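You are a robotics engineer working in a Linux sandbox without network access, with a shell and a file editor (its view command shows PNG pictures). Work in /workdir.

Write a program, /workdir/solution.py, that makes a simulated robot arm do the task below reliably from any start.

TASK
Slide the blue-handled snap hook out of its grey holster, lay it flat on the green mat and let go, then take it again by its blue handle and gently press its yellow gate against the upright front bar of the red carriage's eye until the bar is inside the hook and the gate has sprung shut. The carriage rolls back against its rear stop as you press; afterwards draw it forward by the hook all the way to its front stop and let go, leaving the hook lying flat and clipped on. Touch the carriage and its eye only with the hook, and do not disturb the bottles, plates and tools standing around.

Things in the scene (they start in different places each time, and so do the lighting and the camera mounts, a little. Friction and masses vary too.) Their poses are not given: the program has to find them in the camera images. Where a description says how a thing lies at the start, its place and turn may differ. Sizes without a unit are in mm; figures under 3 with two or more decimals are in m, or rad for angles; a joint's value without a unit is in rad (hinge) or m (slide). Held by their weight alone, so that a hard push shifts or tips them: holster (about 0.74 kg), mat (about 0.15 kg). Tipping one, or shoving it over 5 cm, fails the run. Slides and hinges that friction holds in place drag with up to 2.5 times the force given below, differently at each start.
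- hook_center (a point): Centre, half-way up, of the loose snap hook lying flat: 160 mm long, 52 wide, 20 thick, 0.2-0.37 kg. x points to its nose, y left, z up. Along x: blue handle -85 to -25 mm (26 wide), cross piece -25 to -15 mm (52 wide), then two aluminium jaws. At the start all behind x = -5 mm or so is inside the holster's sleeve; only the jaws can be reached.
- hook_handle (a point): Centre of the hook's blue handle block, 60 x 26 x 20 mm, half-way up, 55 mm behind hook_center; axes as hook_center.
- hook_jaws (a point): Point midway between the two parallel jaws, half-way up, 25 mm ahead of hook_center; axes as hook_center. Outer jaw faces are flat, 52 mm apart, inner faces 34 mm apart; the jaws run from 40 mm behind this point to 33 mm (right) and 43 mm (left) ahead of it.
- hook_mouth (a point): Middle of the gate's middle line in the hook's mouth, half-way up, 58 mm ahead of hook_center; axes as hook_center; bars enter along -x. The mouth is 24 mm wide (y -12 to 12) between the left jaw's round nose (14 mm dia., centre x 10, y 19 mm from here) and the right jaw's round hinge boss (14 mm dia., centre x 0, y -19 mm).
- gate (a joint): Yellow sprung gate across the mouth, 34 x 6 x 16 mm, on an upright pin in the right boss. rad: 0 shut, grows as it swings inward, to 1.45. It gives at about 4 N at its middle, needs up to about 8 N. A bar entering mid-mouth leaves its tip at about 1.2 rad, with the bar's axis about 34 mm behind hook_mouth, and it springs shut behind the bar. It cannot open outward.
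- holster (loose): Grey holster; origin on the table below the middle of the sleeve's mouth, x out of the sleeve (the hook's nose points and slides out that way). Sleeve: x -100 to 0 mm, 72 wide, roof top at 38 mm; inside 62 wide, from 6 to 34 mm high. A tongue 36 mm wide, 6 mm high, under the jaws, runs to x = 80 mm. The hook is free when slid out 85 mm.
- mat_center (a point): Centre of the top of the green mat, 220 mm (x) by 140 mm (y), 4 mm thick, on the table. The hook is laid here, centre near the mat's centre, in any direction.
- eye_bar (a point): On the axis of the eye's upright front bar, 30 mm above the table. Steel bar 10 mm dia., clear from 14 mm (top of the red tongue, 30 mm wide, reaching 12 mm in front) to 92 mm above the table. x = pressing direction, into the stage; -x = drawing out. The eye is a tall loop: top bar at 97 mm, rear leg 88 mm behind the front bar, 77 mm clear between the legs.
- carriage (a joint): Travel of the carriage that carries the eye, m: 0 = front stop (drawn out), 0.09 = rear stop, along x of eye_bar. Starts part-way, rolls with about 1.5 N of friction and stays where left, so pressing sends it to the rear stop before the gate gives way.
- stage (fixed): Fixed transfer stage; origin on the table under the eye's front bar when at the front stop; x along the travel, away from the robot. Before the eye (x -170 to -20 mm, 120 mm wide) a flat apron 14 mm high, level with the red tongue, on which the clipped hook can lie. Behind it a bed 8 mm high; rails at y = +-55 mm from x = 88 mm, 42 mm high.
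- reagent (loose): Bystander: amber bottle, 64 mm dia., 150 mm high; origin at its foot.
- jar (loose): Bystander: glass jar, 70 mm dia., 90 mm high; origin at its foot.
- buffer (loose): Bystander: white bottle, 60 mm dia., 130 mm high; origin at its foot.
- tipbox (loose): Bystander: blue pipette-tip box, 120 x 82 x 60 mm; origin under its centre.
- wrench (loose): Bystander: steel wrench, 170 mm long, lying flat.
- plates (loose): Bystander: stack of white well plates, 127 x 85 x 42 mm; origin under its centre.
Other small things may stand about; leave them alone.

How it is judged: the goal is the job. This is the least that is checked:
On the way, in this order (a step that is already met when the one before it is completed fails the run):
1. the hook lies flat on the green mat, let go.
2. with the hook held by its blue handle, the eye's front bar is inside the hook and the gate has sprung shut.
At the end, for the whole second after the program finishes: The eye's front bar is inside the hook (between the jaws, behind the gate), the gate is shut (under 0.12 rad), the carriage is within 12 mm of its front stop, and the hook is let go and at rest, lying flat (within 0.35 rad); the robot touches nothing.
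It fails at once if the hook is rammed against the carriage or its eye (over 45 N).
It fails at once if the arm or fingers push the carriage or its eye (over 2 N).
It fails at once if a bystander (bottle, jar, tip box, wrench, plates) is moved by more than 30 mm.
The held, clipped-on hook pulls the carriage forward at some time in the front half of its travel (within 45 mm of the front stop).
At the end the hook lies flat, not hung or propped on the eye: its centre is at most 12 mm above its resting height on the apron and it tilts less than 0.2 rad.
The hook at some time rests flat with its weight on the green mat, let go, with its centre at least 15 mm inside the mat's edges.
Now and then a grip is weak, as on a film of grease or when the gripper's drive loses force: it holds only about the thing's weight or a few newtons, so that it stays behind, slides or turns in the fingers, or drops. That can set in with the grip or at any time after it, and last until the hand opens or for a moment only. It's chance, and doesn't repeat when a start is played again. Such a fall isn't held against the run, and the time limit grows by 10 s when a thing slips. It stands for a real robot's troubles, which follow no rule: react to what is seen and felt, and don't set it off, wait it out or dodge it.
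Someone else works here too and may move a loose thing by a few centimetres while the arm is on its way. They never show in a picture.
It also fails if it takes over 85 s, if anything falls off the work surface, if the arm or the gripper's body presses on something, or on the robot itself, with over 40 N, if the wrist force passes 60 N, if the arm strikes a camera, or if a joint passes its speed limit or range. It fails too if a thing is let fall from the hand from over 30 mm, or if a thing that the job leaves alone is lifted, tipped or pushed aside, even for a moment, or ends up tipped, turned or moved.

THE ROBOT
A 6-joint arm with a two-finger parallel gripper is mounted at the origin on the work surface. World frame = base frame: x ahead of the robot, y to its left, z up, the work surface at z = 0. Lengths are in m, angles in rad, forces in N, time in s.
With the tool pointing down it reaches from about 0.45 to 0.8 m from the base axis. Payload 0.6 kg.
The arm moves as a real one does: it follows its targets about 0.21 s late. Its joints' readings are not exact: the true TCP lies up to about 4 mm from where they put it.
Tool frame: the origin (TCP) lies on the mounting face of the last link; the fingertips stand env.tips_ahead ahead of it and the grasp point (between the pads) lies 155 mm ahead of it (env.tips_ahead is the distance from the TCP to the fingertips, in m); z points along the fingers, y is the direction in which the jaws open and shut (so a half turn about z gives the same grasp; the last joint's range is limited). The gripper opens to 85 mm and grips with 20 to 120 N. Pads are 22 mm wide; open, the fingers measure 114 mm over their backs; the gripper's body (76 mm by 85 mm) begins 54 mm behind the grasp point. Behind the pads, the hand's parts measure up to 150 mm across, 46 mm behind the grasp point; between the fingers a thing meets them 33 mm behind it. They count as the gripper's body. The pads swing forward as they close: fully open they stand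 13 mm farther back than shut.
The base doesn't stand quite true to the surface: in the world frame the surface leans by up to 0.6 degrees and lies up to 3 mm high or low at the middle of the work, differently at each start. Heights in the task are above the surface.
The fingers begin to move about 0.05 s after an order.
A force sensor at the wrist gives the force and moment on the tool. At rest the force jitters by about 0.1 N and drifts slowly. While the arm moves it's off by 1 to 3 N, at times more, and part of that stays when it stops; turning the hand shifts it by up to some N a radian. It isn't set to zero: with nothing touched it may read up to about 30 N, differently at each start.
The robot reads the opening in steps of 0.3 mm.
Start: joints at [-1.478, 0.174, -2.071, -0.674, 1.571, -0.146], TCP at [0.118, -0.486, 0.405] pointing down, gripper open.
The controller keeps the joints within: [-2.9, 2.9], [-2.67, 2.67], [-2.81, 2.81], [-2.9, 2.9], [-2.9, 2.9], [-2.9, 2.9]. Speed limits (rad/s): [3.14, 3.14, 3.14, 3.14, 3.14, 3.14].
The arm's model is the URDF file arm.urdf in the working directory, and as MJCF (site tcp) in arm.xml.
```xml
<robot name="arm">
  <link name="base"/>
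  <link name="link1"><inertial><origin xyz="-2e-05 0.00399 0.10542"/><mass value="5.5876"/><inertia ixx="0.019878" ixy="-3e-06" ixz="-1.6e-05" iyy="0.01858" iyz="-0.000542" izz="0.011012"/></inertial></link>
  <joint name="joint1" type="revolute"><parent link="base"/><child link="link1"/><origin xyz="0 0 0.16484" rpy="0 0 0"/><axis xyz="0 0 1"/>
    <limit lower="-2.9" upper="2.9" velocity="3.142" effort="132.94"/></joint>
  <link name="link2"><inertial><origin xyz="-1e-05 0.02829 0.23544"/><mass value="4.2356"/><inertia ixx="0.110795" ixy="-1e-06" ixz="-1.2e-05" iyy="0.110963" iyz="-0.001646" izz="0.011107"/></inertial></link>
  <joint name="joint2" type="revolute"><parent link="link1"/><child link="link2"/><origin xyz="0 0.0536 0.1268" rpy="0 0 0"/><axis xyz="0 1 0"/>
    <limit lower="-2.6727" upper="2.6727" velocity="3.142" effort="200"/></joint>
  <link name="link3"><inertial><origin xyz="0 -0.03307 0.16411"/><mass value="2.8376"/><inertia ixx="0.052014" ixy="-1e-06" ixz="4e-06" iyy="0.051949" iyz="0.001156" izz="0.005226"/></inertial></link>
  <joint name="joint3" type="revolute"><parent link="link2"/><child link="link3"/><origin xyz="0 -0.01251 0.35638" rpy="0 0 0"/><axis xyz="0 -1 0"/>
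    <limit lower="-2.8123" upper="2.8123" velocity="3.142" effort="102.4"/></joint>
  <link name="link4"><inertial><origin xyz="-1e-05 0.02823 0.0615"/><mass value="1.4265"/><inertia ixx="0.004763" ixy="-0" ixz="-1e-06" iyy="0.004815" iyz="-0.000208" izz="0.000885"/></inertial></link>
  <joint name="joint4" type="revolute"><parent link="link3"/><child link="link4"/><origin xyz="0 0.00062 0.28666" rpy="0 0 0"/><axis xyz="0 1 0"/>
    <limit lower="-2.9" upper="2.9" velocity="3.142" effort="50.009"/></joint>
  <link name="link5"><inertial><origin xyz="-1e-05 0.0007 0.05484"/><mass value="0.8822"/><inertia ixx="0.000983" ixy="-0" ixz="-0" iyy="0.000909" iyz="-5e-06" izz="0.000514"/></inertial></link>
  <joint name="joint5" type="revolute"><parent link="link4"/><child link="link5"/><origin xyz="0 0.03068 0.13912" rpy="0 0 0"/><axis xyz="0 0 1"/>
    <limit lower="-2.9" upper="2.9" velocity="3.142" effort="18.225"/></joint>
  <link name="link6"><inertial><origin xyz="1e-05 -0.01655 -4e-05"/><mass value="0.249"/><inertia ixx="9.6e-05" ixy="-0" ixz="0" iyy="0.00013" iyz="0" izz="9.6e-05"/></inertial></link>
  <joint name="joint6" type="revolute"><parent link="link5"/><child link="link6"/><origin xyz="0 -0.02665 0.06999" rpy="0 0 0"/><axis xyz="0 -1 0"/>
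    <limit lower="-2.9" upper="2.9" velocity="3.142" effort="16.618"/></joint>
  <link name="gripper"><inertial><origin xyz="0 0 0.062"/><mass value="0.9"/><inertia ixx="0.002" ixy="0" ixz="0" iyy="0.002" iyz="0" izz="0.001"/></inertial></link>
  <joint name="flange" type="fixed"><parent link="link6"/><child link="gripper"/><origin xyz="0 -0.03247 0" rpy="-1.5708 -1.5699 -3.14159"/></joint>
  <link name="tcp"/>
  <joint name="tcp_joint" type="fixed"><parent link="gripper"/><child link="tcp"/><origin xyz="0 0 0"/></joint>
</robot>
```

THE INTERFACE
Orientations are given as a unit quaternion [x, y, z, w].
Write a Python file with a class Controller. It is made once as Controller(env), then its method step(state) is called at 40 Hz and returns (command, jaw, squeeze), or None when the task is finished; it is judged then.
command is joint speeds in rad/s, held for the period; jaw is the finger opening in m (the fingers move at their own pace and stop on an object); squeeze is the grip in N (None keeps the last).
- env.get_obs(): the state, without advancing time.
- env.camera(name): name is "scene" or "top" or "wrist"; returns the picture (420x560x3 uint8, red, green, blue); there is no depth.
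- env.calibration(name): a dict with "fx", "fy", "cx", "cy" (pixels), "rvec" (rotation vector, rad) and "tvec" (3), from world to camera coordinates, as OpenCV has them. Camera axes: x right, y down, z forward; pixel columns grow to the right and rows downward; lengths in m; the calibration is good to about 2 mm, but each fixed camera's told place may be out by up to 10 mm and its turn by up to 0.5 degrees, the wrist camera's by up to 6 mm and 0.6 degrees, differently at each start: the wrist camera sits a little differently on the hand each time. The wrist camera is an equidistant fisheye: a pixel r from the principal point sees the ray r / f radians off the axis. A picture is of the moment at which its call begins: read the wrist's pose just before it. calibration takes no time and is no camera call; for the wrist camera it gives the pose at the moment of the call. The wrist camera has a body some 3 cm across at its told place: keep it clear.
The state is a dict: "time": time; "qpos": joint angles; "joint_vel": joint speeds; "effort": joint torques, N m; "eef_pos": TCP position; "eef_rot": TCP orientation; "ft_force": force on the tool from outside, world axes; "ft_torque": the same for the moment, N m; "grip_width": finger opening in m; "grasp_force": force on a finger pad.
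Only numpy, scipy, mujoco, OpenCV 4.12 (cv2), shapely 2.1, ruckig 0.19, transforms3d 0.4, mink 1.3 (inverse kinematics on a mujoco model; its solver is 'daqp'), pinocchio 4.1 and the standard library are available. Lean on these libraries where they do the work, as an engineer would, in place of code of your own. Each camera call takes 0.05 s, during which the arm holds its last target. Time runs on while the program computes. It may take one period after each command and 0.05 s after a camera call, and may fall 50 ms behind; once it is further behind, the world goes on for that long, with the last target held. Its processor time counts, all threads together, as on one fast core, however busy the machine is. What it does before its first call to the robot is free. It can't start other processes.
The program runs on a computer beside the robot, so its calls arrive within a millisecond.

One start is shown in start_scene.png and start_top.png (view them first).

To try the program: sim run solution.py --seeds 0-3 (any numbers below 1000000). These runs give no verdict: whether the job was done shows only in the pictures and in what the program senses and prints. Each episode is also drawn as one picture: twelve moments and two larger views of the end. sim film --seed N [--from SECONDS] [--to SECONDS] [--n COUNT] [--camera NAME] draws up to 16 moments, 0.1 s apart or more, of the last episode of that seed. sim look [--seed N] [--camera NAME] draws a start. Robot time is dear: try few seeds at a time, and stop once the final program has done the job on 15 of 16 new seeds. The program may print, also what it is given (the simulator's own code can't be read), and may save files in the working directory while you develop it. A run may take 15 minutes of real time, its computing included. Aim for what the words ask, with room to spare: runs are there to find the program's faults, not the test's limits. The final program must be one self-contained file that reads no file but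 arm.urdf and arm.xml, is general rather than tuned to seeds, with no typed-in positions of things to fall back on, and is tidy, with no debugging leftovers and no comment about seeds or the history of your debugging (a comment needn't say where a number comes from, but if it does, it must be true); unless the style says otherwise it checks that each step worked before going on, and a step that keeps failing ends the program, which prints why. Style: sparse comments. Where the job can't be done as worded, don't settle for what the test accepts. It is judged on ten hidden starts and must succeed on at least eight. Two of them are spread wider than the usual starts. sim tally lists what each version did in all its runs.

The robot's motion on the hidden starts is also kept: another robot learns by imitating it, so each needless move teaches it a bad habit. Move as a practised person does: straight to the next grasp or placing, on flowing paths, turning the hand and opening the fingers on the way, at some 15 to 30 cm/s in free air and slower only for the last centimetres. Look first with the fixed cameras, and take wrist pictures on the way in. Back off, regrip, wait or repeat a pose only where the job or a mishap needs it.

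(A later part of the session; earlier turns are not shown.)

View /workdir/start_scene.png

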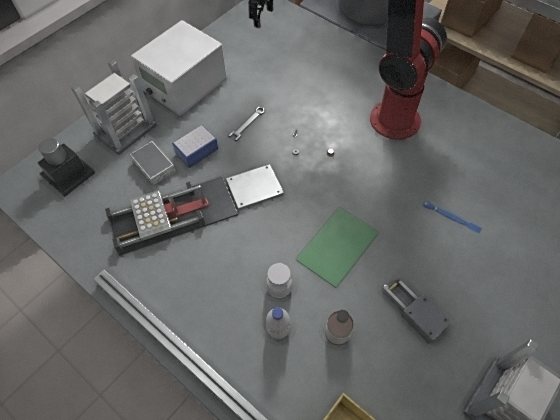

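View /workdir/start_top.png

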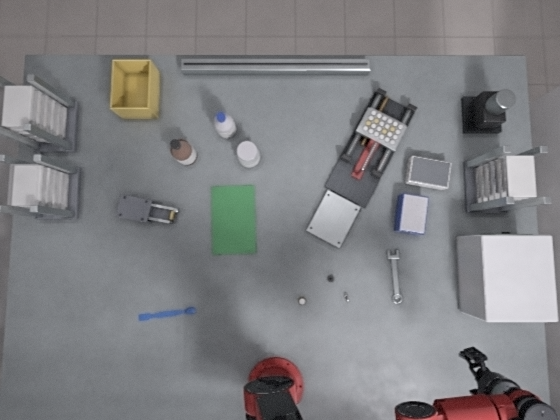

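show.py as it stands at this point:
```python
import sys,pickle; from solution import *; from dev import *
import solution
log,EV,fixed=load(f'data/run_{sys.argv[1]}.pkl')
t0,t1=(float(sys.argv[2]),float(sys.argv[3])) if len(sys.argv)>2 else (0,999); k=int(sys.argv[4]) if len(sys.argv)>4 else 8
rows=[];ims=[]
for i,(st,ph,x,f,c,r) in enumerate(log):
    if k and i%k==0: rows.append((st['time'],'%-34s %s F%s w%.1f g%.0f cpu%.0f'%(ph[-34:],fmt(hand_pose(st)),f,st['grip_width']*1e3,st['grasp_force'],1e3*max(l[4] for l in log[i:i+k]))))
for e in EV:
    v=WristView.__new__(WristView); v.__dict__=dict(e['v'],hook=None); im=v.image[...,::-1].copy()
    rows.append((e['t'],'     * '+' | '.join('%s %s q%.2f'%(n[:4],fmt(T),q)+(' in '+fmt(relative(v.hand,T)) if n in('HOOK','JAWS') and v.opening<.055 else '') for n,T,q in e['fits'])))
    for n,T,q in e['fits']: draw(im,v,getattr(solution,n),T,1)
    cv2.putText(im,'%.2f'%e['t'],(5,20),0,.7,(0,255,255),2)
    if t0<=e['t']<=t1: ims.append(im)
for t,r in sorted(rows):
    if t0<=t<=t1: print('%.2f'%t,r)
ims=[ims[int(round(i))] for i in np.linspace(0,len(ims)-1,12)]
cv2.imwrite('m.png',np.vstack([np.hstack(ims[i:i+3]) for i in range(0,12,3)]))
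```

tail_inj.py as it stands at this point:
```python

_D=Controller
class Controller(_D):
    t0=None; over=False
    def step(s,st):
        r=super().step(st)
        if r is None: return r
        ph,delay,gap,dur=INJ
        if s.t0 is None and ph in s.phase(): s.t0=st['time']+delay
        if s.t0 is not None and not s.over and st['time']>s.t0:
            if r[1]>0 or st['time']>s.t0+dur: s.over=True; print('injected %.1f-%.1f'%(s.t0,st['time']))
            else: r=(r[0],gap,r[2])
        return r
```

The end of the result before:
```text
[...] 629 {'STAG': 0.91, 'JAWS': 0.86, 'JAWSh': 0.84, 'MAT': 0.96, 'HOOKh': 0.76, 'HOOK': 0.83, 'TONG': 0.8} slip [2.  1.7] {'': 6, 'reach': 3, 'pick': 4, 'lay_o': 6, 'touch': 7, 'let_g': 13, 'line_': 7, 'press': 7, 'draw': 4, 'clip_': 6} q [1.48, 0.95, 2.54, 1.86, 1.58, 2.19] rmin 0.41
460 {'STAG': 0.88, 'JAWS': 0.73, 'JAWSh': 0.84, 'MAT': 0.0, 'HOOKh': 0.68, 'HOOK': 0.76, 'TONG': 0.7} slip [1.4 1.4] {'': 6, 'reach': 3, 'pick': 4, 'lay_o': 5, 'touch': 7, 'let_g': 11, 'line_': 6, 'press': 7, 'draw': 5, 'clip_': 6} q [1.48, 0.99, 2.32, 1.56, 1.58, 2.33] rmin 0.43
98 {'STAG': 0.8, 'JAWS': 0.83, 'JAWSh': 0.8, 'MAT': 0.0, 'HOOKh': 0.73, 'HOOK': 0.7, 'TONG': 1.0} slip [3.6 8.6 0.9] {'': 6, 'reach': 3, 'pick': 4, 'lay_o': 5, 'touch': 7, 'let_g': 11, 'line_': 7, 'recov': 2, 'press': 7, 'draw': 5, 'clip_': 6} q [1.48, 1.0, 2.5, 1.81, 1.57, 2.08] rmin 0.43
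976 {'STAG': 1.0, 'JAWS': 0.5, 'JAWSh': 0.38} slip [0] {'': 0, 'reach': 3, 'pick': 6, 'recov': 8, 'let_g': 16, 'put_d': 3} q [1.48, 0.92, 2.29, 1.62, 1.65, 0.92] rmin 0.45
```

```bash
cd /workdir; sed -i 's/if r\[1\]>0 or/if s.grip is None or/' tail_inj.py; f(){ python3 show.py $@ 2>/dev/null | sed 's/clip_and_draw.//; s/  */ /g; s/ cpu.*//' | cut -c1-140; echo; }; f 98 9.9 12.5 6; f 98 5 8 0 | cut -c1-90; f 976 3 9 30
```

View /workdir/m.png

```text
9.97 pick/reach_for [406.8 129.1 22.9] [-26.6 0. -0. ] F[-0.6 0.4 -0. ] w56.1 g0
10.12 pick [407.1 129.2 20.3] [-26.6 -0. -0. ] F[-0.9 0.4 0. ] w46.6 g0
10.28 pick [407.5 129.1 20. ] [-26.6 -0.1 0. ] F[-0.3 0.3 0.9] w24.7 g62
10.45 * HOOK [448.1 109.1 7.4] [-26.9 0. -0. ] q0.90 in [ 45.1 0.1 -12.8] [-0.4 0.2 -0.1]
10.47 line_up/carry [407.8 129.2 20.1] [-26.6 -0.1 0.1] F[-2.5 0.4 5.3] w24.1 g90
10.62 line_up/carry [407.7 129.1 19.7] [-26.6 -0.1 0.1] F[-0.5 0.7 1. ] w25.5 g20
10.70 * HOOK [448.4 108.8 8.2] [-27. 1.6 0. ] q0.87 in [ 45.5 0. -11.6] [-0.4 1.7 -0.1]
10.82 line_up/carry [406.6 128.8 24.2] [-26.6 0.1 -0.1] F[-0.7 0.7 -2.2] w25.5 g17
10.95 * HOOK [447.4 108.3 9.3] [-27. 1. -0.2] q0.87 in [ 45.4 -0. -20.6] [-0.4 0.9 -0.1]
11.03 recover/wait [407.8 128.3 40.6] [-26.6 -0.1 -0. ] F[-0.9 0.8 -0.7] w20.8 g0
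11.18 recover/wait [409.7 125.9 47.7] [-26.7 -0.1 0. ] F[-0.6 0.2 0.2] w11.9 g0
11.32 recover/put_down/let_go [409.9 124.6 49.2] [-26.7 -0. -0. ] F[-0.8 -0. 0. ] w11.9 g0
11.47 recover/put_down/let_go [409.8 124.3 49.6] [-26.7 0. -0. ] F[-0.5 0. -0.2] w32.7 g0
11.62 recover/wait [409.9 124.3 49.8] [-26.7 0. -0. ] F[-0.5 0.1 -0.1] w54.9 g0
11.78 recover/wait [409.9 124.3 49.9] [-26.7 0. -0. ] F[-0.5 0.3 -0.3] w56.1 g0
11.93 recover/wait [410. 124.3 52.1] [-26.7 0. -0. ] F[-0.8 0.2 -0.5] w56.1 g0
12.07 recover/wait [410.2 124.3 59.7] [-26.7 -0. -0. ] F[-1. 0.3 -0.3] w56.1 g0
12.23 * HOOK [447.5 108.4 9.4] [-26.9 1.4 -1.6] q0.85
12.28 pick/reach_for [410.5 124.4 68.3] [-26.7 -0.1 0. ] F[-0.8 0.2 -0.1] w56.1 g0
12.43 pick/reach_for [410.1 124.3 69.5] [-26.7 -0. 0. ] F[-0.6 0.5 0.2] w56.1 g0
12.48 * HOOK [447.3 108.3 8.7] [-26.9 1.4 -2.1] q0.84

5.12 * JAWS [502. 349.9 10.7] [-92.6 -0. -0. ] q0.89
5.67 * JAWS [503.2 349.8 11.5] [-92.8 -0. -0. ] q0.94 in [-15.6 0.2 -9.6] [-0.2 -0.1 -0.2]
5.92 * JAWS [503.2 349.6 10.8] [-92.8 -1.5 -0. ] q0.90 in [-15.4 0.1 -10.3] [-0.2 -1.6 -0.
6.17 * JAWS [502.6 337. 6.8] [-92.9 -1.3 -0.2] q0.80 in [-16.3 1.3 -14.1] [-0.4 -1.3 -0.2]
6.42 * JAWS [499.8 304.3 10.2] [-92.8 -1.4 -0.3] q0.92 in [-15.5 0.1 -10.6] [-0.2 -1.3 -0.
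6.67 * JAWS [498.1 270.6 10.7] [-92.8 -1.5 -0.3] q0.90 in [-15.4 0. -10.3] [-0.1 -1.4 -0.2
6.92 * HOOK [496.9 252.7 16.5] [-92. -1.4 -0.2] q0.88 in [-15.4 -0. -10. ] [-0.1 -1.3 -0.2
7.17 * HOOK [490.6 233.8 26.3] [-83.4 -1.3 0. ] q0.90 in [-15.3 -0. -10.2] [-0. -1.3 -0.2]
7.42 * HOOK [476.2 194.8 28.1] [-64.8 -0.5 0. ] q0.92 in [-15.5 0.1 -9.8] [-0.2 -0.5 -0.2]
7.67 * HOOK [459.1 143.1 27.5] [-42.1 -0.7 -0. ] q0.94 in [-15.5 0.2 -10.2] [-0.3 -0.6 -0.

3.33 * JAWS [471.8 253.2 14.3] [-113.7 0. 0. ] q0.81
3.51 lay_on_mat/pick/reach_for [479.3 85.7 194.7] [53.2 0.1 0.1] F[ 0.1 -1. -0.7] w69.2 g0
3.58 * JAWS [473.1 258.5 13.9] [-113.3 -0. 0. ] q0.88
3.83 * JAWS [471.4 256.4 12.7] [-113.5 0. -0. ] q0.92
4.08 * JAWS [470.9 255.8 12.8] [-113.6 0. -0. ] q0.88
4.33 * JAWS [470.8 255.8 13.1] [-113.6 0. -0. ] q0.95
4.46 lay_on_mat/pick/reach_for [465.3 241.9 62.7] [66.6 0. 0. ] F[-0.1 -0.8 -0. ] w67.1 g0
4.58 * JAWS [470.5 255.4 12.8] [-113.4 0. -0. ] q0.92
4.83 * JAWS [470.4 255.4 13.4] [-113.5 0. 0. ] q0.86
5.31 recover/wait [465.2 241. 23.7] [66.6 -0.1 -0.2] F[-0.9 -0.7 3. ] w50.5 g76
5.36 * 
6.11 recover/wait [463.7 240.3 28. ] [66.5 0.1 0.1] F[-0.5 -0.6 -0. ] w67.1 g0
6.53 * JAWS [470.9 253.6 14.3] [-113.5 4.2 1.1] q0.86
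6.78 * JAWS [470.8 253.1 14.9] [-113.4 5.4 1.8] q0.89
6.96 lay_on_mat/pick/reach_for [464.7 239.4 70.4] [66.5 -2.4 -0.1] F[ 0.1 -0.7 -0.1] w67.1 g0
7.03 * JAWS [471.1 253.9 15.1] [-113.5 4.8 1.4] q0.95
7.28 * JAWS [470.6 253. 15.1] [-113.4 6. 1.4] q0.92
7.53 * JAWS [475.8 265.4 15.8] [-113.2 4.6 1.4] q0.50
7.86 lay_on_mat/pick/reach_for [463.9 237.4 25. ] [66.6 -5.8 0. ] F[ 0. 0.1 -0.5] w67.1 g0
8.21 * 
8.66 recover/wait [464.4 237.5 22.7] [66.6 -6. -0. ] F[-0.2 0.1 0.6] w67.1 g0
```

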